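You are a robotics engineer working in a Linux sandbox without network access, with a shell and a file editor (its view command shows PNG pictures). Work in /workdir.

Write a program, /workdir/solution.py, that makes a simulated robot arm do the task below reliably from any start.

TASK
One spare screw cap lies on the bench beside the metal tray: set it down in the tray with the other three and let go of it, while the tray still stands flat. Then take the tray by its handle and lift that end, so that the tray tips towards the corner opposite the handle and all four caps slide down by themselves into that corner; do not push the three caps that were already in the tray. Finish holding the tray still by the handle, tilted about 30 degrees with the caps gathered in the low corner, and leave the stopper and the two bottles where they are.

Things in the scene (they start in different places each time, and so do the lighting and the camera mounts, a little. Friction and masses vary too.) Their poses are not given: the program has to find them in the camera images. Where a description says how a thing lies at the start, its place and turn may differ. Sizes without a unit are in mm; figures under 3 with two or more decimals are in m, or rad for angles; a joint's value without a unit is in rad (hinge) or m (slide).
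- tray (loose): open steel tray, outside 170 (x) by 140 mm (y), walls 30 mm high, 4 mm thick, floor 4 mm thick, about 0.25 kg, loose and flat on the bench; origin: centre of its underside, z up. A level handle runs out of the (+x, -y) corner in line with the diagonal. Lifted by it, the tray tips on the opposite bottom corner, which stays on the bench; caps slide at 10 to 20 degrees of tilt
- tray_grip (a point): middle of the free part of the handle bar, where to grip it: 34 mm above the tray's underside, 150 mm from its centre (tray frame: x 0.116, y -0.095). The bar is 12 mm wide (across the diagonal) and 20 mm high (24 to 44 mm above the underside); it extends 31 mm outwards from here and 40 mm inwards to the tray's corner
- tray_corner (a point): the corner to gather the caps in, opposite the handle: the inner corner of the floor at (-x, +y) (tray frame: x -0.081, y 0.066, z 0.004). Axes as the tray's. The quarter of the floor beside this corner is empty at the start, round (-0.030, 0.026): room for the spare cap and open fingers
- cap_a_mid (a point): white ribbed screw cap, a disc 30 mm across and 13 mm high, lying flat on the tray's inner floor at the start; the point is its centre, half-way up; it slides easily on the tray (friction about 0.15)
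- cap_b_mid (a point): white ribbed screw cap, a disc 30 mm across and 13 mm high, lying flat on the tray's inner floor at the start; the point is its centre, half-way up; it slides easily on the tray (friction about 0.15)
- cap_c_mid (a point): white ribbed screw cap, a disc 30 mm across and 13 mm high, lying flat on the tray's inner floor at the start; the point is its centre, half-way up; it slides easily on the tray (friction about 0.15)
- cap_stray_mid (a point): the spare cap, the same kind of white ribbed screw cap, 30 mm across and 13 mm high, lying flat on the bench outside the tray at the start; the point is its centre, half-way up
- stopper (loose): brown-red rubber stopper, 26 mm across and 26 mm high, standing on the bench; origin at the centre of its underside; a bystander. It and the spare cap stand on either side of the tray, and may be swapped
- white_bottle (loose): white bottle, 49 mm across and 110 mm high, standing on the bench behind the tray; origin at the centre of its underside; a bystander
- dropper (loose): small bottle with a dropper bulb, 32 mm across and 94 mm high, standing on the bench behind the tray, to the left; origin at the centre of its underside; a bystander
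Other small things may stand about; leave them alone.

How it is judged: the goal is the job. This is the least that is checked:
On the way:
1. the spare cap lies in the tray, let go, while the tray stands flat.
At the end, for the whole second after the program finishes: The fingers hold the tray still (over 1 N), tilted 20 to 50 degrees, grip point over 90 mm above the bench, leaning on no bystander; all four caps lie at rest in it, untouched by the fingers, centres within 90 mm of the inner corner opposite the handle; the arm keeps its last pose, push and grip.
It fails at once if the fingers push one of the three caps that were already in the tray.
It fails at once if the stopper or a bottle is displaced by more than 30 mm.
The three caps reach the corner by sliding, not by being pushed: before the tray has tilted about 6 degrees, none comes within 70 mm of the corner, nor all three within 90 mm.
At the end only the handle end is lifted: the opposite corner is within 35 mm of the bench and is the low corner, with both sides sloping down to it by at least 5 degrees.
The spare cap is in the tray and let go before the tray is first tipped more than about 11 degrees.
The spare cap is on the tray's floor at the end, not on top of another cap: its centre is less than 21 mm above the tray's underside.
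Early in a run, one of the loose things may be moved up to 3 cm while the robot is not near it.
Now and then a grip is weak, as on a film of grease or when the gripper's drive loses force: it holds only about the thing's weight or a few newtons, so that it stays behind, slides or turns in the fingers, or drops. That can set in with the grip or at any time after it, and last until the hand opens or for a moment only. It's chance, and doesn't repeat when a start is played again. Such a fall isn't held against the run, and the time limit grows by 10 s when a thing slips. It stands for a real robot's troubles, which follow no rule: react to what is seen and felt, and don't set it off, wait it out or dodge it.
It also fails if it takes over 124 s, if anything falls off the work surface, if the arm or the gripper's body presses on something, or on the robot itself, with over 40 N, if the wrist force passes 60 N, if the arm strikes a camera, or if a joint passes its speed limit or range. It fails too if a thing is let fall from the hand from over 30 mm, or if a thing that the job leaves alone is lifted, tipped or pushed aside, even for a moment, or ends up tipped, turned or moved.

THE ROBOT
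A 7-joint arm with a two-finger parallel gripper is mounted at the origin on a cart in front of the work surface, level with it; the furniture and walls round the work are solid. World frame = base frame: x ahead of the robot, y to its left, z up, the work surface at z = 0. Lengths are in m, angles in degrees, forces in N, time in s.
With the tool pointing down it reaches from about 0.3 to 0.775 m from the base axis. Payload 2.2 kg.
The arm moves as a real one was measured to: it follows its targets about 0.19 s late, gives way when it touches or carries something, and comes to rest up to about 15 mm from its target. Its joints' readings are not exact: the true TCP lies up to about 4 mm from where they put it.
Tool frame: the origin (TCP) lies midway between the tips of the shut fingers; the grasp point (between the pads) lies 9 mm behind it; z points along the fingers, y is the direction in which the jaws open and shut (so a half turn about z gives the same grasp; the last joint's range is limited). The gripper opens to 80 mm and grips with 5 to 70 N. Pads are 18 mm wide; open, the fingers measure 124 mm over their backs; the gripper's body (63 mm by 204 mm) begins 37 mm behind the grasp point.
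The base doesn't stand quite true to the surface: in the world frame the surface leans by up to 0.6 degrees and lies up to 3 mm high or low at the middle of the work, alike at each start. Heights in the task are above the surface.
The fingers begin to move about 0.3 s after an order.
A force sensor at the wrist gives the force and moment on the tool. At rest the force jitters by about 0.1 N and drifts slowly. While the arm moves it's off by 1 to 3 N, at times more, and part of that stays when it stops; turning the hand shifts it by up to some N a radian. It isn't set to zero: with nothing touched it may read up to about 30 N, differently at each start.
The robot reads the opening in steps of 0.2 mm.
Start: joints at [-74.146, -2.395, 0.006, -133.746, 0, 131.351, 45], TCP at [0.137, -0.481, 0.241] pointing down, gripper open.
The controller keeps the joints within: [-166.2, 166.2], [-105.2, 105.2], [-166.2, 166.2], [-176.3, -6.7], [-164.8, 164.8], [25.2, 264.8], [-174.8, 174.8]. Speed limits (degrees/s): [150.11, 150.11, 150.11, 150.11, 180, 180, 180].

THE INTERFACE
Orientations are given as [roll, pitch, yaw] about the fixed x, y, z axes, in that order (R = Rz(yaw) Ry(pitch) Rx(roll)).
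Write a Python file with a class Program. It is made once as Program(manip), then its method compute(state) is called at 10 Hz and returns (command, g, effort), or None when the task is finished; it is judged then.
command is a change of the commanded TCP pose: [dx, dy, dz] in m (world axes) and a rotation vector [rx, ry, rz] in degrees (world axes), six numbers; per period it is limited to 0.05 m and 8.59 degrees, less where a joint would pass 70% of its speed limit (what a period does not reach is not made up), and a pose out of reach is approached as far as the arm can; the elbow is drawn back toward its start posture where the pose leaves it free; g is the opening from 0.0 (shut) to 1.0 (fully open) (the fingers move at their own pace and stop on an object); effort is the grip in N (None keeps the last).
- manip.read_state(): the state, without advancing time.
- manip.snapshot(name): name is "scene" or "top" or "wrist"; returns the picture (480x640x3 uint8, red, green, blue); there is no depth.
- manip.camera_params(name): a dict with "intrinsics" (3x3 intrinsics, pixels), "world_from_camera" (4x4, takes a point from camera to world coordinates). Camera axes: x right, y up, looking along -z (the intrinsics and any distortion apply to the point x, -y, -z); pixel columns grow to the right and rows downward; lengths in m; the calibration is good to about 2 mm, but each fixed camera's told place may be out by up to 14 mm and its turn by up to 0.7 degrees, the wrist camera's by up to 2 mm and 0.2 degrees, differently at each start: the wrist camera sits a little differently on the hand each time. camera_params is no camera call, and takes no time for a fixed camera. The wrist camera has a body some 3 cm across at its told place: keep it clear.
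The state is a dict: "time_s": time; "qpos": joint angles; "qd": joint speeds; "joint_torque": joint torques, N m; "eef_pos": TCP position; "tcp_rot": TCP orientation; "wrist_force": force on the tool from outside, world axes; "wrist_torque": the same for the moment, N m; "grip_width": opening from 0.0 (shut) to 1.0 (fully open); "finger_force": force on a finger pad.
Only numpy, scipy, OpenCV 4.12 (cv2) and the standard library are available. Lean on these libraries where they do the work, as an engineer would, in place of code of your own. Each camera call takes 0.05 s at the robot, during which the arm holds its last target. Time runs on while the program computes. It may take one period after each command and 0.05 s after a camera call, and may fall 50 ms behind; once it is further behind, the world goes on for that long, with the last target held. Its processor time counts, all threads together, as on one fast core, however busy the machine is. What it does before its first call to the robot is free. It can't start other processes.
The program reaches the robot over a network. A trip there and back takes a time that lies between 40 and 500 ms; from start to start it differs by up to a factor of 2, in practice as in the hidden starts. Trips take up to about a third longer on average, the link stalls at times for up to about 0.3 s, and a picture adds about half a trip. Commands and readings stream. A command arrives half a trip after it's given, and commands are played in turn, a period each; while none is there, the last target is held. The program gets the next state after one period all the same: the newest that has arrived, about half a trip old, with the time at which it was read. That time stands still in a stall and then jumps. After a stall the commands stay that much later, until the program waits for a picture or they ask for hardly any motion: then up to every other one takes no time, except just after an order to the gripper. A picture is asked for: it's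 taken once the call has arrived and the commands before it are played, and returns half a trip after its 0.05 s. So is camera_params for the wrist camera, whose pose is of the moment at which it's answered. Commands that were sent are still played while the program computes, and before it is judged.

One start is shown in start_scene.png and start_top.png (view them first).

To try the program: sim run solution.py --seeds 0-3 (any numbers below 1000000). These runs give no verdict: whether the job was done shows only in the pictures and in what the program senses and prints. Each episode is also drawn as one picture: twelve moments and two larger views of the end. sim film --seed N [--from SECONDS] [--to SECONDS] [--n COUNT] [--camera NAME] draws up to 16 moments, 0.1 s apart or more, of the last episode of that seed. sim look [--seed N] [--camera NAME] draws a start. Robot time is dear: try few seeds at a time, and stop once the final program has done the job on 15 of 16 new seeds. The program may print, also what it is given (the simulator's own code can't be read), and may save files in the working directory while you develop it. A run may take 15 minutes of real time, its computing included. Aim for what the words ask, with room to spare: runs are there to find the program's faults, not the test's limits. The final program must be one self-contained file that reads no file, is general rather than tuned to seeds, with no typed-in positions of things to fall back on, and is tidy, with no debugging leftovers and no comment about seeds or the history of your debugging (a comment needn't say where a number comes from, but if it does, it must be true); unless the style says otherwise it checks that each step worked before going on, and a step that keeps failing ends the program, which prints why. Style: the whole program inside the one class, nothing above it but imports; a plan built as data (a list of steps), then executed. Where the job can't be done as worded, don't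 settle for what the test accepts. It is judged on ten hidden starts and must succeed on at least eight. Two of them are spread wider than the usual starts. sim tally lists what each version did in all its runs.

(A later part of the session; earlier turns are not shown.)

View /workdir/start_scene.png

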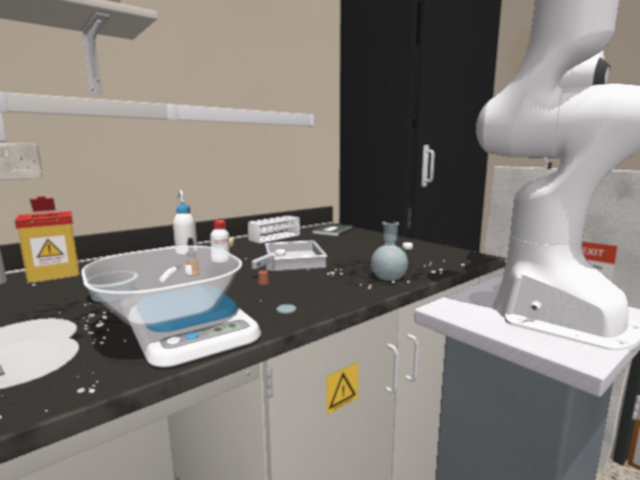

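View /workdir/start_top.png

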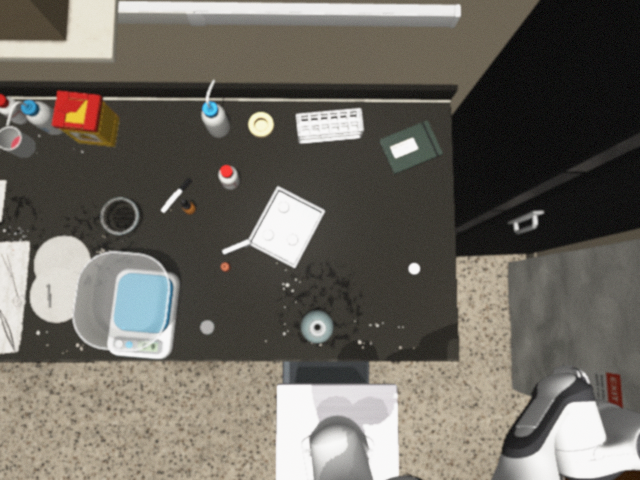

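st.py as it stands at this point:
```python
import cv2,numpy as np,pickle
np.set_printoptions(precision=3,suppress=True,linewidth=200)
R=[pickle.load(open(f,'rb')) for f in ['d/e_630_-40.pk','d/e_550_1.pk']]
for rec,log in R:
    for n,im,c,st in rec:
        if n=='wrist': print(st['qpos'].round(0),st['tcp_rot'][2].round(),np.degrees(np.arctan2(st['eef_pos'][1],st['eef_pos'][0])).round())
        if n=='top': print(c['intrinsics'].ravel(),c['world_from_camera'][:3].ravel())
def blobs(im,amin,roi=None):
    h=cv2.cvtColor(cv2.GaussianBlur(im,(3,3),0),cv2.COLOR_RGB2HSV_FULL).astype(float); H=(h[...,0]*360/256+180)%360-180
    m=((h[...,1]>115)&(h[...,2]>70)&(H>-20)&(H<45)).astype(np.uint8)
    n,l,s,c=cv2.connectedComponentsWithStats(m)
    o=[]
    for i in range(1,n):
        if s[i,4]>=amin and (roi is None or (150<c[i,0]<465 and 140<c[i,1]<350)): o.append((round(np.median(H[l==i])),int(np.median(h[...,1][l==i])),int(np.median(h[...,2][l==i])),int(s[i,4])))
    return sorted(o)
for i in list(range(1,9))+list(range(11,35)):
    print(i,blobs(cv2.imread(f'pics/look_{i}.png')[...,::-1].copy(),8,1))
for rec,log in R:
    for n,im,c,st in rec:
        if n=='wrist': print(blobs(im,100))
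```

```bash
cd /workdir; cat > solution.py <<'E'
import itertools
from types import SimpleNamespace

import cv2
import numpy as np
from scipy import ndimage
from scipy.optimize import least_squares
from scipy.spatial.transform import Rotation


class Program:
    """Puts the spare cap into the tray, then tips the tray by its handle.

    A hand pose is (x, y, z, yaw, lean) in m and degrees; a positive lean tips the top of the
    hand towards its camera. A tray pose is (x, y, z, yaw). Obstacles are spheres (x, y, z, r).
    A step that did not work raises RuntimeError with the reason.
    """

    # The tray, in its own frame.
    TRAY_HALF = np.array([0.085, 0.070])
    RIM_Z = 0.030
    FLOOR_Z = 0.004
    GRIP = np.array([0.116, -0.095, 0.034])
    ALONG = np.array([0.085, -0.070, 0.0]) / np.hypot(0.085, 0.070)
    ACROSS = np.array([-ALONG[1], ALONG[0], 0.0])
    PIVOT = np.array([-0.085, 0.070, 0.0])
    LOW_CORNER = np.array([-0.081, 0.066])
    FREE_SPOT = np.array([-0.030, 0.026])
    BAR_WIDTH = 0.012
    TILT = 30.0

    CAP_RADIUS = 0.015
    CAP_HEIGHT = 0.013

    # Hue range, then radius and heights of the coloured part, then the outline as (z, r) spheres.
    BYSTANDERS = {
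        "white bottle": ((-12, 9), 0.0145, (0.090, 0.110),
                         [(z, 0.026) for z in (0.015, 0.033, 0.051, 0.069)] + [(0.099, 0.019)]),
        "stopper": ((10, 21), 0.012, (0.0, 0.026), [(0.013, 0.018)]),
        "dropper": ((22, 38), 0.016, (0.0, 0.048),
                    [(z, 0.019) for z in (0.010, 0.026, 0.042)] + [(0.062, 0.015), (0.083, 0.014)]),
    }

    # The part of the world that is searched: (x min, x max, y min, y max).
    SEARCH_AREA = (0.26, 0.92, -0.55, 0.60)

    PERIOD = 0.1
    FULL_OPENING = 0.080
    PAD_DEPTH = 0.009
    TIP_GAP = 0.003
    TRAVEL_Z = 0.17
    TRAY_LOOK_Z = 0.20
    WIDE_LOOK_Z = 0.29
    CAP_OPENING = 0.052
    RELEASE_OPENING = 0.040
    BAR_OPENING = 0.036
    CAP_FORCE = 15.0
    BAR_FORCE = 35.0
    MAX_FAILURES = 4

    # ------------------------------------------------------------------ the plan

    def __init__(self, manip):
        self.manip = manip
        self.state = None
        self.runner = self._execute([
            dict(name="survey the bench", run=self._survey, back_to="survey the bench"),
            dict(name="measure the tray", run=self._measure_tray, back_to="survey the bench"),
            dict(name="find the spare cap", run=self._find_spare, back_to="survey the bench",
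                 skip=lambda: self.spare_in_tray),
            dict(name="pick up the spare cap", run=self._pick_spare, back_to="find the spare cap",
                 skip=lambda: self.spare_in_tray),
            dict(name="set the cap in the tray", run=self._place_spare, back_to="measure the tray",
                 skip=lambda: self.spare_in_tray),
            dict(name="count the caps", run=self._count_caps, back_to="measure the tray",
                 skip=lambda: self.spare_in_tray),
            dict(name="grip the handle", run=self._grip_handle, back_to="grip the handle"),
            dict(name="tip the tray", run=self._tip_tray, back_to="grip the handle"),
            dict(name="hold the tray still", run=self._hold_tray, back_to="grip the handle"),
        ])
        self.opening = self.FULL_OPENING
        self.force = self.CAP_FORCE
        self.tray = None
        self.tray_caps = np.zeros((0, 2))
        self.bystanders = {}
        self.clutter = np.zeros((0, 4))
        self.top_offset = None
        self.cap_guesses = []
        self.spare = None
        self.spare_handled = False
        self.spare_in_tray = False
        self.cap_lean = 0.0
        self.lift = None

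    def compute(self, state):
        self.state = state
        return next(self.runner, None)

    def _execute(self, plan):
        """Runs the steps in turn; after a failure, frees the hand and goes back in the plan."""
        self._start_arm()
        names = [step["name"] for step in plan]
        failures = dict.fromkeys(names, 0)
        index = 0
        while index < len(plan):
            step = plan[index]
            index += 1
            if "skip" in step and step["skip"]():
                continue
            try:
                yield from step["run"]()
                self._report(f"{step['name']}: done")
            except RuntimeError as why:
                self._report(f"{step['name']}: failed, {why}")
                failures[step["name"]] += 1
                yield from self._recover()
                if failures[step["name"]] >= self.MAX_FAILURES:
                    self._report(f"giving up: '{step['name']}' keeps failing, {why}")
                    return
                index = names.index(step["back_to"])

    def _report(self, text):
        print(f"[{self.state['time_s']:5.1f} s] {text}")

    def _recover(self):
        """Lowers a tray that is still held, lets go, and backs out to travel height."""
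        if self.lift is not None and self._holds(self.BAR_WIDTH):
            reached = np.argmin(np.linalg.norm(self.lift - self.pose, axis=1))
            yield from self._follow(self.lift[reached::-1], 0.5 + 3.0 * reached / len(self.lift))
            yield from self._rest()
        self.lift = None
        if self.pose[2] < self.TRAVEL_Z and self.opening == 0.0:
            yield from self._set_fingers(self.RELEASE_OPENING)
        yield from self._back_out()

    # ------------------------------------------------------------------ the steps

    def _survey(self):
        """Finds everything roughly in the top picture, with the arm parked out of the way."""
        if np.linalg.norm(self.pose - self.home) > 0.01:
            yield from self._travel(self.home)
            yield from self._rest()
        view = self._snapshot("top")
        self.tray = self._search_tray(view, self.SEARCH_AREA, np.arange(0, 360, 4), 0.003)
        self.bystanders = {}
        self._find_bystanders(view)
        self.cap_guesses = self._find_white_discs(view, self.SEARCH_AREA)
        self.clutter = self._find_clutter(view)
        self.top_offset = None
        missing = [name for name in self.BYSTANDERS if name not in self.bystanders]
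        if missing:
            self._report("not seen from above: " + ", ".join(missing))

    def _measure_tray(self):
        """Measures the tray from near by, which also shows how far out the top camera is."""
        rough = self.tray.copy()
        yield from self._look_into_tray()
        if self.top_offset is None:
            self.top_offset = self.tray[:2] - rough[:2]
            self.clutter[:, :2] += self.top_offset
            self.cap_guesses = [guess + self.top_offset for guess in self.cap_guesses]
        self.spare_in_tray = self.spare_handled and len(self.tray_caps) >= 4

    def _find_spare(self):
        """Looks at each likely place until a disc of the cap's size is found on the bench."""
        for guess in self.cap_guesses[:3]:
            view = yield from self._look_at(guess, self.WIDE_LOOK_Z)
            for centre in self._find_white_discs(view, self._square(guess, 0.16)):
                self.spare = self._fit_cap(view, centre)
                if self.spare is not None:
                    self.cap_guesses = [self.spare[:2]]
                    return
        raise RuntimeError("no cap is seen on the bench")

    def _pick_spare(self):
        grasp = self._plan_cap_grasp()
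        self.opening = self.CAP_OPENING
        yield from self._travel(self._retract(grasp, self.TRAVEL_Z))
        yield from self._move(self._retract(grasp, 0.06), 0.12, guarded=True)
        yield from self._rest()
        seen = self._fit_cap(self._snapshot("wrist"), self.spare[:2])
        if seen is None or np.linalg.norm(seen[:2] - self.spare[:2]) > 0.010:
            raise RuntimeError("the cap is no longer where it was")
        grasp = self._cap_pose(seen, *grasp[3:])
        self._trim()
        yield from self._move(self._retract(grasp, grasp[2] + 0.015), 0.06, guarded=True)
        yield from self._centre()
        yield from self._lower_onto(grasp)
        self.spare_handled = True
        self.cap_lean = grasp[4]
        yield from self._set_fingers(0.0, self.CAP_FORCE)
        self._check_cap_held()
        yield from self._move(self._retract(grasp, self.TRAVEL_Z), 0.12)
        yield from self._rest()
        self._check_cap_held()

    def _place_spare(self):
        place = self._plan_cap_place()
        above = self._retract(place, self.TRAVEL_Z)
        yield from self._move(above, 0.18, check=self._check_cap_held)
        yield from self._rest(self._check_cap_held)
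        view = self._snapshot("wrist")
        self._find_bystanders(view)
        try:
            self._track_tray(view)
            place = self._plan_cap_place()
        except RuntimeError:
            yield from self._put_cap_back()
            raise
        self._trim()
        yield from self._move(self._retract(place, self.TRAVEL_Z), 0.18, check=self._check_cap_held)
        yield from self._move(self._retract(place, place[2] + 0.035), 0.12, guarded=True,
                              check=self._check_cap_held)
        yield from self._centre()
        self._check_cap_held()
        yield from self._lower_onto(place)
        yield from self._set_fingers(self.RELEASE_OPENING)
        yield from self._back_out()

    def _put_cap_back(self):
        grasp = self._plan_cap_grasp([self.cap_lean])
        yield from self._travel(self._retract(grasp, self.TRAVEL_Z))
        yield from self._move(self._retract(grasp, grasp[2] + 0.02), 0.12)
        yield from self._centre()
        yield from self._lower_onto(grasp)

    def _count_caps(self):
        yield from self._look_into_tray()
        if len(self.tray_caps) < 4:
            raise RuntimeError(f"{len(self.tray_caps)} caps are seen in the tray")
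        self.spare_in_tray = True

    def _grip_handle(self):
        self.opening = self.BAR_OPENING
        grasp, _ = self._plan_handle_grasp()
        middle = self._tray_to_world(0.7 * self.GRIP)[:2]
        view = yield from self._look_at(middle, self.WIDE_LOOK_Z - 0.04, grasp[3])
        self._track_tray(view)
        grasp, draw = self._plan_handle_grasp()
        self._trim()
        yield from self._travel(self._retract(grasp, self.TRAVEL_Z))
        yield from self._move(self._retract(grasp, grasp[2] + 0.035), 0.12, guarded=True)
        yield from self._centre()
        yield from self._move(grasp, 0.05, guarded=True)
        yield from self._centre()
        yield from self._set_fingers(0.0, self.BAR_FORCE)
        self._check_bar_held()
        self.lift = self._lift_path(grasp, draw, 31)

    def _tip_tray(self):
        yield from self._follow(self.lift, 5.0, guarded=True, check=self._check_bar_held)
        yield from self._rest(self._check_bar_held)
        short = self.pose[2] - self.state["eef_pos"][2]
        if abs(short) > 0.025:
            raise RuntimeError(f"the handle is {1000 * short:.0f} mm below where it should be")

    def _hold_tray(self):
        self._snapshot("wrist")
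        yield from self._wait(0.5, self._check_bar_held)
        self._snapshot("wrist")
        self._snapshot("top")
        self._snapshot("scene")
        self._check_bar_held()

    def _holds(self, width):
        return abs(self.state["grip_width"] * self.FULL_OPENING - width) < 0.005

    def _check_cap_held(self):
        if not self._holds(2 * self.CAP_RADIUS):
            self.cap_guesses = [np.array(self.state["eef_pos"][:2]), self.spare[:2]]
            raise RuntimeError("the cap is not between the fingers")

    def _check_bar_held(self):
        if not self._holds(self.BAR_WIDTH):
            raise RuntimeError("the handle is not between the fingers")
        if self.state["finger_force"] < 0.3 * self.BAR_FORCE:
            raise RuntimeError("the grip on the handle is weak")

    # ------------------------------------------------------------------ choosing grasps

    def _plan_cap_grasp(self, leans=(0, -12, 12, -24, 24)):
        poses = np.array([self._cap_pose(self.spare, yaw, lean)
                          for yaw in self._yaws(self.spare, np.arange(0, 360, 10)) for lean in leans])
        paths = self._approaches(poses)
        solid = np.vstack([self._bystander_spheres(), self._wall_spheres(), self._bar_spheres()])
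        room = self._clearance(paths, solid, self.CAP_OPENING)
        cost = (self._risk(room, 0.008) + self._common_cost(paths, self.CAP_OPENING)
                + 0.004 * np.abs(poses[:, 4]))
        return poses[self._choose(cost, room, "the cap")]

    def _plan_cap_place(self):
        """Chooses a spot in the free quarter and a yaw that keep clear of caps and walls."""
        shifts = np.array(list(itertools.product(np.arange(-0.015, 0.006, 0.005),
                                                 np.arange(-0.005, 0.011, 0.005))))
        yaws = self._yaws(self.tray, np.arange(0, 360, 12))
        spots = np.repeat(self.FREE_SPOT + shifts, len(yaws), axis=0)
        bases = self._tray_to_world(np.c_[spots, np.full(len(spots), self.FLOOR_Z)])
        poses = np.array([self._cap_pose(base, yaw, self.cap_lean)
                          for base, yaw in zip(bases, itertools.cycle(yaws))])
        paths = self._approaches(poses)
        count = len(self.tray_caps)
        caps = np.c_[self._tray_to_world(np.c_[self.tray_caps, np.full(count, 0.011)]),
                     np.full(count, self.CAP_RADIUS + 0.001)]
        cap_gap = np.linalg.norm(spots[:, None] - self.tray_caps, axis=2) - 2 * self.CAP_RADIUS
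        cap_room = np.minimum(self._clearance(paths[:, :1], caps, self.RELEASE_OPENING),
                              cap_gap.min(axis=1, initial=1.0))
        wall_room = self._clearance(paths[:, :1], self._wall_spheres(), self.RELEASE_OPENING)
        room = self._clearance(paths, self._bystander_spheres(), self.RELEASE_OPENING)
        cost = (self._risk(room, 0.008) + self._risk(cap_room, 0.005) + self._risk(wall_room, 0.003)
                + self._common_cost(paths, self.RELEASE_OPENING)
                + 3.0 * np.linalg.norm(spots - self.FREE_SPOT, axis=1))
        return poses[self._choose(cost, np.minimum(room, cap_room), "the free spot in the tray")]

    def _plan_handle_grasp(self):
        """Chooses the grasp, and how far to draw the tray back if it would lean on something."""
        inward = self.tray[3] + np.degrees(np.arctan2(-self.ALONG[1], -self.ALONG[0]))
        options, paths, preference = [], [], []
        for yaw, shift, lean, draw in itertools.product(
                self._yaws(self._tray_to_world(self.GRIP), [inward, inward + 180]),
                (0.0, -0.009, -0.018, 0.009, 0.016), range(-30, 41, 10), (0.0, 0.015, 0.03)):
            grasp = np.r_[self._tray_to_world(self.GRIP + shift * self.ALONG), yaw, lean]
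            grasp[:3] += self.PAD_DEPTH * self._rotation(grasp).apply([0, 0, 1])
            options.append((grasp, draw))
            paths.append(np.vstack([self._approaches(grasp[None])[0], self._lift_path(grasp, draw, 6)]))
            faces_tray = np.cos(np.radians(yaw - inward)) > 0
            preference.append(0.004 * abs(lean) + 4 * abs(shift) + 4 * draw + 0.1 * (not faces_tray))
        paths = np.array(paths)
        room = self._clearance(paths, self._bystander_spheres(), self.BAR_OPENING)
        wall_room = self._clearance(paths[:, :1], self._wall_spheres(), self.BAR_OPENING)
        tray_room = {draw: self._tray_clearance(draw) for draw in {draw for _, draw in options}}
        cost = (self._risk(room, 0.008) + self._risk(wall_room, 0.003) + preference
                + self._risk(np.array([tray_room[draw] for _, draw in options]), 0.004)
                + self._common_cost(paths, self.BAR_OPENING, turn_cost=0.0))
        return options[self._choose(cost, room, "the handle")]

    def _cap_pose(self, base, yaw, lean):
        """The hand pose that holds a cap standing at base, with the finger tips just clear."""
        pose = np.r_[base, yaw, lean]
        axis = self._rotation(pose).apply([0, 0, 1])
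        pose[2] += self.TIP_GAP + self.PAD_DEPTH * abs(np.sin(np.radians(lean)))
        pose[:2] += 0.005 * axis[:2]
        return pose

    def _tipping(self, points, angle, draw):
        """Where points that move with the tray are when it is tipped by angle."""
        flat = Rotation.from_euler("z", self.tray[3], degrees=True)
        pivot = self._tray_to_world(self.PIVOT)
        turn = Rotation.from_rotvec(-angle * flat.apply(self.ACROSS), degrees=True)
        return pivot + turn.apply(points - pivot) + draw * angle / self.TILT * flat.apply(self.ALONG)

    def _lift_path(self, grasp, draw, count):
        """The hand turns a little more than the tray, which keeps the low corner on the bench."""
        inward = self._tray_to_world(self.PIVOT) - grasp[:3]
        side = np.sign(inward @ self._rotation(grasp).apply([1, 0, 0]))
        return np.array([np.r_[self._tipping(grasp[:3], angle, draw), grasp[3],
                               grasp[4] + 1.05 * side * angle]
                         for angle in np.linspace(0, self.TILT, count)])

    def _tray_clearance(self, draw):
        walls, others = self._wall_spheres(), self._bystander_spheres()
        swept = np.vstack([self._tipping(walls[:, :3], angle, draw)
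                           for angle in np.linspace(0.25, 1, 4) * self.TILT])
        gaps = np.linalg.norm(swept[:, None] - others[:, :3], axis=2) - others[:, 3] - walls[0, 3]
        return gaps.min(initial=1.0)

    def _approaches(self, poses):
        return np.stack([self._retract(poses, poses[:, 2] + rise)
                         for rise in (0.0, 0.02, 0.045, 0.07, 0.10)], axis=1)

    def _retract(self, pose, z):
        """The pose moved along the fingers' axis to height z."""
        axis = self._rotation(pose).apply([0, 0, 1])
        moved = np.array(pose, float)
        moved[..., :3] += axis * ((z - moved[..., 2]) / axis[..., 2])[..., None]
        return moved

    @staticmethod
    def _yaws(point, yaws):
        """Those of the yaws, unwrapped, that keep the last joint well inside its range."""
        bearing = np.degrees(np.arctan2(point[1], point[0]))
        turns = (np.asarray(yaws) - bearing + 135) % 360 - 135
        return bearing + turns[(turns > -105) & (turns < 195)]

    def _common_cost(self, paths, opening, turn_cost=0.0005):
        """The cost of passing near clutter, of stretching the arm, and of turning the hand."""
        poses = paths.reshape(-1, 5)
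        wrist = poses[:, :3] - 0.219 * self._rotation(poses).apply([0, 0, 1])
        stretch = np.hypot(np.linalg.norm(wrist[:, :2], axis=1) - 0.088, wrist[:, 2] - 0.333)
        spare_reach = 0.70 - stretch.reshape(len(paths), -1).max(axis=1)
        clutter_room = self._clearance(paths, self.clutter, opening)
        return (self._risk(spare_reach, 0.008) + 0.3 * self._risk(clutter_room, 0.010)
                + turn_cost * np.abs(paths[:, 0, 3] - self.pose[3]))

    @staticmethod
    def _risk(room, scale):
        return 5.0 * np.exp(-room / scale)

    @staticmethod
    def _choose(cost, room, what):
        if room.max() <= 0:
            raise RuntimeError(f"the hand has no room at {what}")
        return np.argmin(np.where(room > 0, cost, np.inf))

    def _clearance(self, paths, spheres, opening):
        """For each path of poses, the least distance between the hand and the spheres."""
        poses = paths.reshape(-1, 5)
        spheres = spheres[np.linalg.norm(spheres[:, :2] - poses[:, :2].mean(axis=0), axis=1) < 0.3]
        half = opening / 2
        boxes = np.array([
            [(-0.010, -half - 0.016, -0.018), (0.010, half + 0.016, 0.0)],     # finger tips
            [(-0.012, -half - 0.022, -0.046), (0.012, half + 0.022, -0.018)],  # fingers
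            [(-0.032, -0.102, -0.115), (0.032, 0.102, -0.046)],                # gripper body
            [(0.0, -0.030, -0.125), (0.090, 0.015, -0.072)],                   # camera
            [(-0.055, -0.055, -0.300), (0.055, 0.055, -0.115)],                # wrist
        ], np.float32)
        local = ((spheres[:, :3] - poses[:, None, :3]) @ self._rotation(poses).as_matrix()).astype(np.float32)
        least = np.ones(len(poses))
        for low, high in boxes:
            outside = local - np.clip(local, low, high)
            gaps = np.sqrt(np.einsum("nmi,nmi->nm", outside, outside)) - spheres[:, 3]
            least = np.minimum(least, gaps.min(axis=1, initial=1.0))
        return least.reshape(len(paths), -1).min(axis=1)

    def _bystander_spheres(self):
        return np.array([(*centre, z + self.tray[2], r) for name, centre in self.bystanders.items()
                         for z, r in self.BYSTANDERS[name][3]]).reshape(-1, 4)

    def _wall_spheres(self):
        points, _ = self._rectangle(self.TRAY_HALF - 0.002, 0.006)
        points[:, 2] = self.RIM_Z - 0.002
        return np.c_[self._tray_to_world(points), np.full(len(points), 0.003)]

    def _bar_spheres(self):
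        points = self.GRIP + np.outer(np.linspace(-0.040, 0.026, 12), self.ALONG)
        return np.c_[self._tray_to_world(points), np.full(len(points), 0.011)]

    def _tray_to_world(self, points, tray=None):
        tray = self.tray if tray is None else tray
        return points @ Rotation.from_euler("z", tray[3], degrees=True).as_matrix().T + tray[:3]

    def _world_to_tray(self, points):
        turn = Rotation.from_euler("z", self.tray[3], degrees=True).as_matrix()[:2, :2]
        return (points - self.tray[:2]) @ turn

    # ------------------------------------------------------------------ moving

    def _start_arm(self):
        _, lean, yaw = self.state["tcp_rot"]
        self.pose = np.r_[self.state["eef_pos"], yaw, lean]
        self.home = self.pose.copy()
        self.correction = np.zeros(6)
        self.sent = self._read_pose()
        self.lenses = {name: self.manip.camera_params(name) for name in ("top", "scene", "wrist")}
        self.camera_in_hand = np.linalg.inv(self._hand_frame()) @ self.lenses["wrist"]["world_from_camera"]

    @staticmethod
    def _rotation(pose):
        pose = np.asarray(pose)
        angles = np.stack([np.full(pose.shape[:-1], 180.0), pose[..., 4], pose[..., 3]], axis=-1)
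        return Rotation.from_euler("xyz", angles, degrees=True)

    def _read_pose(self):
        return np.array(self.state["eef_pos"]), Rotation.from_euler("xyz", self.state["tcp_rot"], degrees=True)

    def _hand_frame(self):
        position, rotation = self._read_pose()
        frame = np.eye(4)
        frame[:3, :3], frame[:3, 3] = rotation.as_matrix(), position
        return frame

    def _command(self):
        """One period's command towards the wanted pose, with the correction for the arm's sag."""
        position = self.pose[:3] + self.correction[:3]
        rotation = Rotation.from_rotvec(self.correction[3:], degrees=True) * self._rotation(self.pose)
        change = np.r_[position - self.sent[0], (rotation * self.sent[1].inv()).as_rotvec(degrees=True)]
        self.sent = position, rotation
        return change, self.opening / self.FULL_OPENING, self.force

    def _follow(self, poses, seconds, guarded=False, check=None):
        """Plays a path with a smooth start and stop; guarded, it stops at an unexpected touch."""
        start_force = np.array(self.state["wrist_force"])
        knots = np.linspace(0, 1, len(poses))
        for u in np.linspace(0, 1, int(np.ceil(seconds / self.PERIOD)) + 1)[1:]:
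            self.pose = np.array([np.interp(u * u * (3 - 2 * u), knots, column) for column in poses.T])
            yield self._command()
            if guarded and np.linalg.norm(self.state["wrist_force"] - start_force) > 14.0:
                raise RuntimeError("the hand touched something")
            if check:
                check()

    def _move(self, pose, speed, guarded=False, check=None):
        change = pose - self.pose
        seconds = max(np.linalg.norm(change[:3]) / speed, np.abs(change[3:]).max() / 50.0)
        if seconds > 0.01:
            yield from self._follow(np.array([self.pose, pose]), seconds + 0.2, guarded, check)

    def _travel(self, pose):
        """Moves above the things on the bench, swinging round the base if the way is long."""
        ends = np.array([self.pose, pose])
        radii, bearings = np.hypot(ends[:, 0], ends[:, 1]), np.arctan2(ends[:, 1], ends[:, 0])
        radius, bearing = np.linspace(*radii, 20), np.linspace(*bearings, 20)
        path = np.linspace(*ends, 20)
        path[:, 0], path[:, 1] = radius * np.cos(bearing), radius * np.sin(bearing)
        length = np.linalg.norm(np.diff(path[:, :3], axis=0), axis=1).sum()
        turn = np.abs(ends[1, 3:] - ends[0, 3:]).max()
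        yield from self._follow(path, 0.3 + max(length / 0.24, turn / 50.0))

    def _back_out(self):
        if self.pose[2] < self.TRAVEL_Z - 0.001:
            yield from self._move(self._retract(self.pose, self.TRAVEL_Z), 0.12)

    def _wait(self, seconds, check=None):
        until = self.state["time_s"] + seconds
        while self.state["time_s"] < until:
            yield self._command()
            if check:
                check()

    def _catch_up(self):
        """Returns once the robot has played every command sent: only then is this call answered."""
        self.manip.camera_params("wrist")
        self.state = self.manip.read_state()

    def _rest(self, check=None):
        self._catch_up()
        yield from self._wait(0.25, check)
        for _ in range(10):
            before = self.state
            yield from self._wait(0.05, check)
            moved = np.linalg.norm(self.state["eef_pos"] - before["eef_pos"])
            if moved < 0.005 * (self.state["time_s"] - before["time_s"]):
                return

    def _pose_error(self):
        position, rotation = self._read_pose()
        return np.r_[self.pose[:3] - position,
                     (self._rotation(self.pose) * rotation.inv()).as_rotvec(degrees=True)]

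    def _trim(self, gain=1.0):
        """Adds the error of the arm at rest to the correction."""
        limit = np.repeat([0.025, 4.0], 3)
        self.correction = np.clip(self.correction + gain * self._pose_error(), -limit, limit)

    def _centre(self):
        """Corrects the arm until it rests at the wanted pose."""
        yield from self._rest()
        for _ in range(3):
            error = self._pose_error()
            if np.linalg.norm(error[:3]) < 0.002 and np.linalg.norm(error[3:]) < 1.5:
                return
            self._trim(0.9)
            yield self._command()
            yield from self._rest()
        miss = np.linalg.norm(self._pose_error()[:3])
        if miss > 0.006:
            raise RuntimeError(f"the arm stays {1000 * miss:.0f} mm off its target")

    def _lower_onto(self, pose):
        """Goes the last way down, until the height is reached or a touch is felt."""
        start_force = self.state["wrist_force"][2]
        yield from self._move(pose, 0.04, guarded=True)
        for _ in range(3):
            yield from self._rest()
            error = self._pose_error()[2]
            push = self.state["wrist_force"][2] - start_force
            if push > 3.0 or abs(error) < 0.0015:
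                return
            self.correction[2] += error
            yield self._command()

    def _set_fingers(self, opening, force=None):
        """Orders the fingers and waits until they have stopped."""
        self.opening, self.force = opening, force or self.force
        yield self._command()
        self._catch_up()
        yield from self._wait(0.5)
        for _ in range(10):
            before = self.state["grip_width"]
            yield from self._wait(0.15)
            if abs(self.state["grip_width"] - before) < 0.006:
                return

    # ------------------------------------------------------------------ looking

    def _look_at(self, point, z, yaw=None):
        """Takes a wrist picture from height z with the point in the part that the fingers leave free."""
        if yaw is None:
            bearing = np.degrees(np.arctan2(point[1], point[0]))
            yaw = np.clip(self.pose[3], bearing - 90, bearing + 180)
        position = point[:2] - 0.025 * np.array([np.cos(np.radians(yaw)), np.sin(np.radians(yaw))])
        position *= np.clip(np.linalg.norm(position), 0.35, 0.72) / np.linalg.norm(position)
        yield from self._travel(np.r_[position, z, yaw, 0.0])
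        yield from self._rest()
        view = self._snapshot("wrist")
        self._find_bystanders(view)
        return view

    def _look_into_tray(self):
        view = yield from self._look_at(self.tray, self.TRAY_LOOK_Z)
        self._track_tray(view)
        self.tray_caps = self._find_tray_caps(view)

    def _snapshot(self, name):
        image = self.manip.snapshot(name)
        self.state = self.manip.read_state()
        lens = self.lenses[name]
        frame = self._hand_frame() @ self.camera_in_hand if name == "wrist" else lens["world_from_camera"]
        return self._make_view(name, image, lens["intrinsics"], frame)

    def _make_view(self, name, image, intrinsics, frame):
        """A picture with its projection, its log brightness, and the rows that the fingers leave free."""
        projection = intrinsics @ np.diag([1.0, -1.0, -1.0]) @ np.linalg.inv(frame)[:3]
        grey = cv2.cvtColor(image, cv2.COLOR_RGB2GRAY).astype(np.float32)
        return SimpleNamespace(image=image, projection=projection, eye=frame[:3, 3],
                               focal=intrinsics[0, 0], shade=np.log(cv2.GaussianBlur(grey, (0, 0), 0.7) + 20),
                               rows=338 if name == "wrist" else len(image))

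    @staticmethod
    def _project(view, points):
        pixels = points @ view.projection[:, :3].T + view.projection[:, 3]
        return pixels[..., :2] / pixels[..., 2:]

    @staticmethod
    def _plane_to_image(view, z):
        return view.projection @ np.array([[1, 0, 0], [0, 1, 0], [0, 0, z], [0, 0, 1.0]])

    def _unproject(self, view, pixel, z):
        point = np.linalg.solve(self._plane_to_image(view, z), [*pixel, 1.0])
        return point[:2] / point[2]

    def _flatten(self, view, channel, area, z, cell):
        """A map of the level plane at height z (columns along x, rows along y); NaN where unseen."""
        size = (int(round((area[1] - area[0]) / cell)) + 1, int(round((area[3] - area[2]) / cell)) + 1)
        warp = self._plane_to_image(view, z) @ np.array([[cell, 0, area[0]], [0, cell, area[2]], [0, 0, 1]])
        return cv2.warpPerspective(channel[:view.rows], warp, size, borderValue=np.nan,
                                   flags=cv2.INTER_LINEAR | cv2.WARP_INVERSE_MAP)

    @staticmethod
    def _square(centre, half):
        return centre[0] - half, centre[0] + half, centre[1] - half, centre[1] + half

    @staticmethod
    def _rectangle(half, spacing):
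        """Points along a centred rectangle, and their outward normals."""
        points, normals = [], []
        for axis, sign in itertools.product((0, 1), (-1, 1)):
            for offset in np.arange(-half[1 - axis] + spacing / 2, half[1 - axis], spacing):
                normals.append(sign * np.eye(3)[axis])
                points.append(half[axis] * normals[-1] + offset * np.eye(3)[1 - axis])
        return np.array(points), np.array(normals)

    def _tray_outline(self):
        """Points on the outer edge of the rim and of the handle, and their outward normals."""
        points, normals = self._rectangle(self.TRAY_HALF, 0.004)
        points[:, 2] = self.RIM_Z - 0.001
        keep = points @ self.ALONG < 0.098
        bar = self.GRIP + np.outer(np.arange(-0.028, 0.028, 0.003), self.ALONG) + [0, 0, 0.006]
        side = self.BAR_WIDTH / 2 * self.ACROSS
        return (np.vstack([points[keep], bar + side, bar - side]),
                np.vstack([normals[keep], [self.ACROSS] * len(bar), [-self.ACROSS] * len(bar)]))

    def _search_tray(self, view, area, yaws, cell):
        """The tray pose whose outline best matches light inside against dark outside."""
        reach = int(0.195 / cell)
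        padded = np.array(area) + reach * cell * np.array([-1, 1, -1, 1])
        shade = self._flatten(view, view.shade, padded, self.RIM_Z, cell)
        slopes = [np.tanh(np.nan_to_num(ndimage.gaussian_filter(shade, 1.0, order=order)) / 0.12)
                  for order in ((0, 1), (1, 0))]
        points, normals = self._tray_outline()
        best = (-np.inf, None)
        for yaw in yaws:
            turn = np.array([0, 0, 0, yaw])
            cells = np.round(self._tray_to_world(points, turn)[:, :2] / cell).astype(int) + reach
            rows, columns = np.array(shade.shape) - 2 * reach
            score = np.zeros((rows, columns), np.float32)
            for (u, v), normal in zip(cells[::2], self._tray_to_world(normals[::2], turn)):
                for slope, weight in zip(slopes, normal):
                    score -= np.float32(weight) * slope[v:v + rows, u:u + columns]
            _, top, _, (u, v) = cv2.minMaxLoc(score / len(cells[::2]))
            if top > best[0]:
                best = top, np.array([area[0] + u * cell, area[2] + v * cell, 0.0, yaw])
        if best[0] < 0.25:
            raise RuntimeError("the tray is not seen")
        return best[1]

    def _track_tray(self, view):
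        rough = self._search_tray(view, self._square(self.tray, 0.07), self.tray[3] + np.arange(-27, 28, 3), 0.002)
        points, normals = self._tray_outline()

        def outline(tray):
            return self._tray_to_world(points, tray), self._tray_to_world(normals, tray * [0, 0, 0, 1])

        tray, matched = self._fit_outline(view, outline, rough, [1e-3, 1e-3, 1e-3, 0.5], (9, 5, 3))
        if matched < 0.3 or abs(tray[2]) > 0.015:
            raise RuntimeError("the tray's rim does not match a tray standing flat")
        self.tray = tray

    def _fit_cap(self, view, centre):
        """The middle of the underside of a cap lying near centre, or None if it is no such cap."""
        angles = np.linspace(0, 2 * np.pi, 48, endpoint=False)
        normals = np.c_[np.cos(angles), np.sin(angles), np.zeros(len(angles))]

        def outline(base):
            points = base + self.CAP_RADIUS * normals
            far_side = np.sum((points - view.eye) * normals, axis=1) > 0
            points[far_side, 2] += self.CAP_HEIGHT
            return points, normals

        scale = view.focal / (view.eye[2] - self.CAP_HEIGHT)
        searches = [max(3, int(scale * distance)) for distance in (0.008, 0.004, 0.002)]
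        base, matched = self._fit_outline(view, outline, np.r_[centre, self.tray[2]], [1e-3] * 3, searches)
        if matched < 0.7 or abs(base[2] - self.tray[2]) > 0.004 + 0.05 * view.eye[2]:
            return None
        return base

    def _fit_outline(self, view, outline, start, scale, searches):
        """Fits an outline to light-to-dark edges; returns its parameters and the share that matched."""
        params = start
        for search in searches:
            points, normals = outline(params)
            pixels = self._project(view, points)
            tangents = self._project(view, points + 1e-3 * np.cross([0, 0, 1], normals)) - pixels
            outward = tangents[:, ::-1] * [-1, 1] / np.linalg.norm(tangents, axis=1, keepdims=True)
            offsets = np.arange(-search, search + 0.01, 0.25)
            samples = pixels[:, None] + offsets[:, None] * outward[:, None]
            profiles = ndimage.map_coordinates(view.shade[:view.rows], [samples[..., 1], samples[..., 0]],
                                               order=1, cval=np.nan)
            drops = np.nan_to_num(-ndimage.gaussian_filter1d(profiles, 2.5, order=1, mode="nearest") / 0.25)
            found = (drops.max(axis=1) > 0.08) & np.isfinite(profiles).all(axis=1)
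            if found.sum() < 12:
                return params, 0.0
            edges = pixels + offsets[drops.argmax(axis=1), None] * outward

            def misfit(trial):
                return np.sum((self._project(view, outline(trial)[0]) - edges) * outward, axis=1)[found]

            params = least_squares(misfit, params, x_scale=scale, loss="cauchy", f_scale=search / 6,
                                   max_nfev=20).x
        return params, np.sum(np.abs(misfit(params)) < 1.5) / len(points)

    def _find_white_discs(self, view, area):
        """Centres of light cap-sized discs on the dark bench, the whitest first."""
        cell = 0.002
        white = self._flatten(view, np.log(view.image.min(axis=2) + np.float32(20)), area, 0.010, cell)
        radius = np.hypot(*np.mgrid[-13:14, -13:14]) * cell
        inside = cv2.erode(np.nan_to_num(white), (radius < 0.010).astype(np.uint8))
        ring = ((radius > 0.021) & (radius < 0.026)).astype(np.float32)
        around = cv2.filter2D(np.nan_to_num(white, nan=np.nanmedian(white)), -1, ring / ring.sum())
        contrast = cv2.GaussianBlur(inside - around, (0, 0), 1.5)
        peaks = np.argwhere((contrast == ndimage.maximum_filter(contrast, 15)) & (contrast > 0.4))
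        centres = [np.array([area[0] + u * cell, area[2] + v * cell])
                   for v, u in sorted(peaks, key=lambda peak: -contrast[tuple(peak)])]
        return [centre for centre in centres if (np.abs(self._world_to_tray(centre)) > self.TRAY_HALF).any()]

    def _find_tray_caps(self, view):
        """Centres, in the tray's frame, of the cap-sized circles on the tray's floor."""
        cell = 0.00075
        area = self._square(self.tray, 0.12)
        z = self.tray[2] + self.FLOOR_Z + self.CAP_HEIGHT
        shade = self._flatten(view, view.shade, area, z, cell)
        along_x, along_y = (np.nan_to_num(ndimage.gaussian_filter(shade, 0.8, order=order))
                            for order in ((0, 1), (1, 0)))
        radius = (self.CAP_RADIUS - 0.0005) / cell
        score = np.zeros_like(shade)
        angles = np.linspace(0, 2 * np.pi, 48, endpoint=False)
        for c, s in zip(np.cos(angles), np.sin(angles)):
            radial, sideways = c * along_x + s * along_y, c * along_y - s * along_x
            vote = np.tanh(np.maximum(np.maximum(-radial, 0.5 * radial) - 1.5 * np.abs(sideways), 0) / 0.012)
            score += np.roll(vote, (-round(radius * s), -round(radius * c)), axis=(0, 1)) / len(angles)
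        score = cv2.GaussianBlur(score, (0, 0), 0.8)
        rows, columns = np.indices(score.shape)
        places = self._world_to_tray(np.dstack([area[0] + columns * cell, area[2] + rows * cell]))
        score[(np.abs(places) > self.TRAY_HALF - self.CAP_RADIUS).any(axis=2)] = 0
        centres = []
        self.scores = []
        while len(centres) < 5:
            self.scores.append(round(float(score.max()), 2))
            if score.max() < 0.4:
                break
            centres.append(places[np.unravel_index(score.argmax(), score.shape)])
            score[np.linalg.norm(places - centres[-1], axis=2) < 0.026] = 0
        return np.array(centres).reshape(-1, 2)

    def _find_bystanders(self, view):
        """Updates the places of the stopper and the bottles that are wholly in view, by colour and size."""
        hsv = cv2.cvtColor(cv2.GaussianBlur(view.image[:view.rows], (3, 3), 0), cv2.COLOR_RGB2HSV_FULL)
        hue = (hsv[..., 0] * (360 / 256) + 180) % 360 - 180
        coloured = (hsv[..., 1] > 110) & (hsv[..., 2] > 55) & (hue > -20) & (hue < 45)
        contours, _ = cv2.findContours(coloured.astype(np.uint8), cv2.RETR_EXTERNAL, cv2.CHAIN_APPROX_NONE)
        angles = np.linspace(0, 2 * np.pi, 16, endpoint=False)
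        best = {}
        for contour in contours:
            x, y, width, height = cv2.boundingRect(contour)
            if min(width, height) < 5 or min(x, y, hue.shape[1] - x - width, len(hue) - y - height) < 2:
                continue
            patch = np.s_[y:y + height, x:x + width]
            blob_hue = np.median(hue[patch][coloured[patch]])
            moments = cv2.moments(cv2.convexHull(contour))
            for name, (hues, radius, heights, _) in self.BYSTANDERS.items():
                if not hues[0] - 0.5 <= blob_hue <= hues[1] + 0.5 or moments["m00"] == 0:
                    continue
                middle = np.array([moments["m10"], moments["m01"]]) / moments["m00"]
                centre = self._unproject(view, middle, np.mean(heights))
                body = np.array([(centre[0] + radius * np.cos(a), centre[1] + radius * np.sin(a), z)
                                 for a in angles for z in heights])
                expected = cv2.contourArea(cv2.convexHull(self._project(view, body).astype(np.float32)))
                mismatch = abs(np.log(moments["m00"] / expected))
                known = self.bystanders.get(name)
                plausible = (self._in_search_area(centre) if known is None
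                             else np.linalg.norm(centre - known) < 0.07)
                if plausible and mismatch < best.get(name, (0.9,))[0]:
                    best[name] = mismatch, centre
        self.bystanders.update({name: centre for name, (_, centre) in best.items()})

    def _in_search_area(self, point):
        x_min, x_max, y_min, y_max = self.SEARCH_AREA
        return x_min < point[0] < x_max and y_min < point[1] < y_max

    def _find_clutter(self, view):
        """Spheres round the other things on the bench; the wider a thing, the taller it is taken to be."""
        cell, area = 0.005, self.SEARCH_AREA
        shade = np.nan_to_num(self._flatten(view, view.shade, area, 0.02, cell))
        lighter = shade - np.median(shade)
        labels, _ = ndimage.label(ndimage.binary_opening(np.abs(lighter) < 0.25, iterations=2))
        bench = labels == np.bincount(labels[labels > 0]).argmax()
        hull = cv2.convexHull(cv2.findNonZero(bench.astype(np.uint8)))
        on_bench = ndimage.binary_erosion(cv2.fillConvexPoly(np.zeros(shade.shape, np.uint8), hull, 1), iterations=2)
        rows, columns = np.indices(shade.shape)
        places = np.dstack([area[0] + columns * cell, area[2] + rows * cell])
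        known = (np.abs(self._world_to_tray(places)) < self.TRAY_HALF + 0.015).all(axis=2)
        for centre in [*self._bar_spheres()[:, :2], *self.bystanders.values(), *self.cap_guesses[:1]]:
            known |= np.linalg.norm(places - centre, axis=2) < 0.035
        things = ndimage.binary_opening(ndimage.binary_fill_holes((lighter > 0.35) & on_bench & ~known))
        labels, count = ndimage.label(things)
        depth = ndimage.distance_transform_edt(things) * cell
        spheres = []
        for label in range(1, count + 1):
            thing = labels == label
            height = np.clip(3.2 * depth[thing].max() - 0.025, 0.01, 0.14)
            edge = places[thing & (depth < 1.2 * cell)][::3]
            spheres += [(*place, z, 0.005) for place in edge for z in np.arange(height - 0.005, 0, -0.04)]
        return np.array(spheres).reshape(-1, 4)
E
cat > off.py <<'E'
import cv2,numpy as np,pickle,time
from solution import Program
np.set_printoptions(precision=4,suppress=True,linewidth=200)
R=[pickle.load(open(f,'rb'))[0] for f in ['d/e_630_-40.pk','d/e_550_1.pk']]
def V(P,r): return P._make_view(r[0],r[1],r[2]['intrinsics'],r[2]['world_from_camera'])
def top(P,v):
    t=time.time()
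    P.tray=P._search_tray(v,P.SEARCH_AREA,np.arange(0,360,4),0.003);t1=time.time()-t
    P._find_bystanders(v);P.cap_guesses=P._find_white_discs(v,P.SEARCH_AREA);P.clutter=P._find_clutter(v)
    im=v.image[...,::-1].copy()
    def dr(p,c,r=1):
        for u in P._project(v,np.array(p).reshape(-1,3)): cv2.circle(im,tuple(int(round(x)) for x in u),r,c,1)
    dr(P._tray_to_world(P._tray_outline()[0]),(0,0,255),0);dr(P.clutter[:,:3],(0,255,255),0)
    for k,g in enumerate(P.cap_guesses): dr([*g,.01],(0,255,0) if k==0 else (255,0,255),9)
    for n,c in P.bystanders.items(): dr([*c,0],{'s':(255,255,0),'w':(255,0,0),'d':(0,128,255)}[n[0]],11)
    print(P.tray,len(P.bystanders),len(P.cap_guesses),len(P.clutter),round(t1,2),round(time.time()-t,2))
    return im[80:380,100:500]
if __name__=='__main__':
  o=[]
  for i in list(range(1,9))+list(range(11,35)):
    P=Program(None);c=R[1][0][2]
    o.append(top(P,V(P,('top',cv2.imread(f'pics/look_{i}.png')[...,::-1].copy(),c))))
  cv2.imwrite('m.png',np.vstack([np.hstack(o[i:i+5]) for i in range(0,30,5)]))
  for rec in R:
    P=Program(None);top(P,V(P,rec[0]));print(P.bystanders,P.cap_guesses)
    for k in (3,5,6):
        v=V(P,rec[k]);t=time.time();P._track_tray(v);t1=time.time();c=P._find_tray_caps(v);P._find_bystanders(v)
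        print(P.tray,c.ravel(),P.scores,P.bystanders,round(t1-t,2),round(time.time()-t1,2))
    P.tray_caps=c
    for k in (2,7,8,9,10):
        v=V(P,rec[k]);P._find_bystanders(v)
        print(k,[(d,P._fit_cap(v,d)) for d in P._find_white_discs(v,P.SEARCH_AREA)],P.bystanders)
    P.spare=np.r_[P.cap_guesses[0],0];P.pose=np.array([.5,0,.2,0,0])
    for f in (P._plan_cap_grasp,P._plan_cap_place,P._plan_handle_grasp):
        t=time.time();print(f(),time.time()-t)
E
python3 off.py
```

View /workdir/m.png

```text
[  0.524  -0.052   0.    292.   ] 3 5 413 1.58 1.87
[0.395 0.2   0.    4.   ] 3 4 384 1.75 2.04
[  0.554   0.083   0.    268.   ] 3 6 391 1.81 2.08
[  0.593  -0.013   0.    240.   ] 3 4 436 1.8 1.97
[  0.596  -0.031   0.    288.   ] 3 3 331 1.91 2.16
[  0.617   0.011   0.    324.   ] 3 8 386 1.55 1.77
[  0.497   0.071   0.    152.   ] 3 4 357 1.73 1.94
[ 0.521  0.134  0.    72.   ] 3 6 408 1.83 2.07
[  0.614  -0.04    0.    168.   ] 3 6 401 1.75 2.04
[  0.476  -0.01    0.    164.   ] 3 8 432 1.72 1.9
[  0.521   0.086   0.    292.   ] 3 6 387 1.39 1.54
[  0.536  -0.115   0.    160.   ] 3 6 300 1.37 1.56
[  0.515   0.101   0.    320.   ] 3 6 395 1.27 1.42
[  0.515  -0.064   0.    160.   ] 3 4 431 1.3 1.45
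[  0.461  -0.097   0.    124.   ] 3 7 349 1.22 1.38
[  0.488  -0.088   0.    120.   ] 3 4 376 1.17 1.33
[  0.605  -0.103   0.    168.   ] 3 6 387 1.11 1.31
[  0.533   0.08    0.    308.   ] 3 4 415 1.26 1.43
[0.506 0.068 0.    8.   ] 3 5 482 1.57 1.79
[  0.581   0.017   0.    164.   ] 3 7 387 1.27 1.49
[  0.56   -0.049   0.    328.   ] 3 12 393 1.26 1.42
[  0.554  -0.121   0.    100.   ] 3 7 334 1.14 1.3
[  0.509   0.041   0.    180.   ] 3 7 359 1.3 1.47
[ 0.527  0.029  0.    40.   ] 3 7 364 1.24 1.43
[  0.479  -0.028   0.    284.   ] 3 5 357 1.33 1.48
[ 0.551  0.002  0.    64.   ] 3 6 359 1.31 1.45
[  0.452  -0.085   0.    100.   ] 3 5 352 1.37 1.53
[ 0.548  0.02   0.    28.   ] 3 7 386 1.35 1.57
[  0.584   0.137   0.    148.   ] 3 8 382 1.64 1.83
[ 0.497  0.038  0.    20.   ] 3 5 383 1.57 1.73
[ 0.506 -0.04   0.    80.   ] 3 9 462 1.35 1.5
[  0.563  -0.022   0.    132.   ] 3 9 397 1.2 1.35
[  0.635  -0.046   0.    164.   ] 3 5 445 1.24 1.39
{'stopper': array([0.4226, 0.2865]), 'dropper': array([0.597 , 0.3205]), 'white bottle': array([0.7116, 0.1616])} [array([ 0.326, -0.272]), array([0.302, 0.342]), array([ 0.806, -0.22 ]), array([ 0.786, -0.18 ]), array([ 0.466, -0.348])]
Traceback (most recent call last):
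  File "/workdir/off.py", line 27, in <module>
    v=V(P,rec[k]);t=time.time();P._track_tray(v);t1=time.time();c=P._find_tray_caps(v);P._find_bystanders(v)
                                ~~~~~~~~~~~~~^^^
  File "/workdir/solution.py", line 695, in _track_tray
    raise RuntimeError("the tray's rim does not match a tray standing flat")
RuntimeError: the tray's rim does not match a tray standing flat
```

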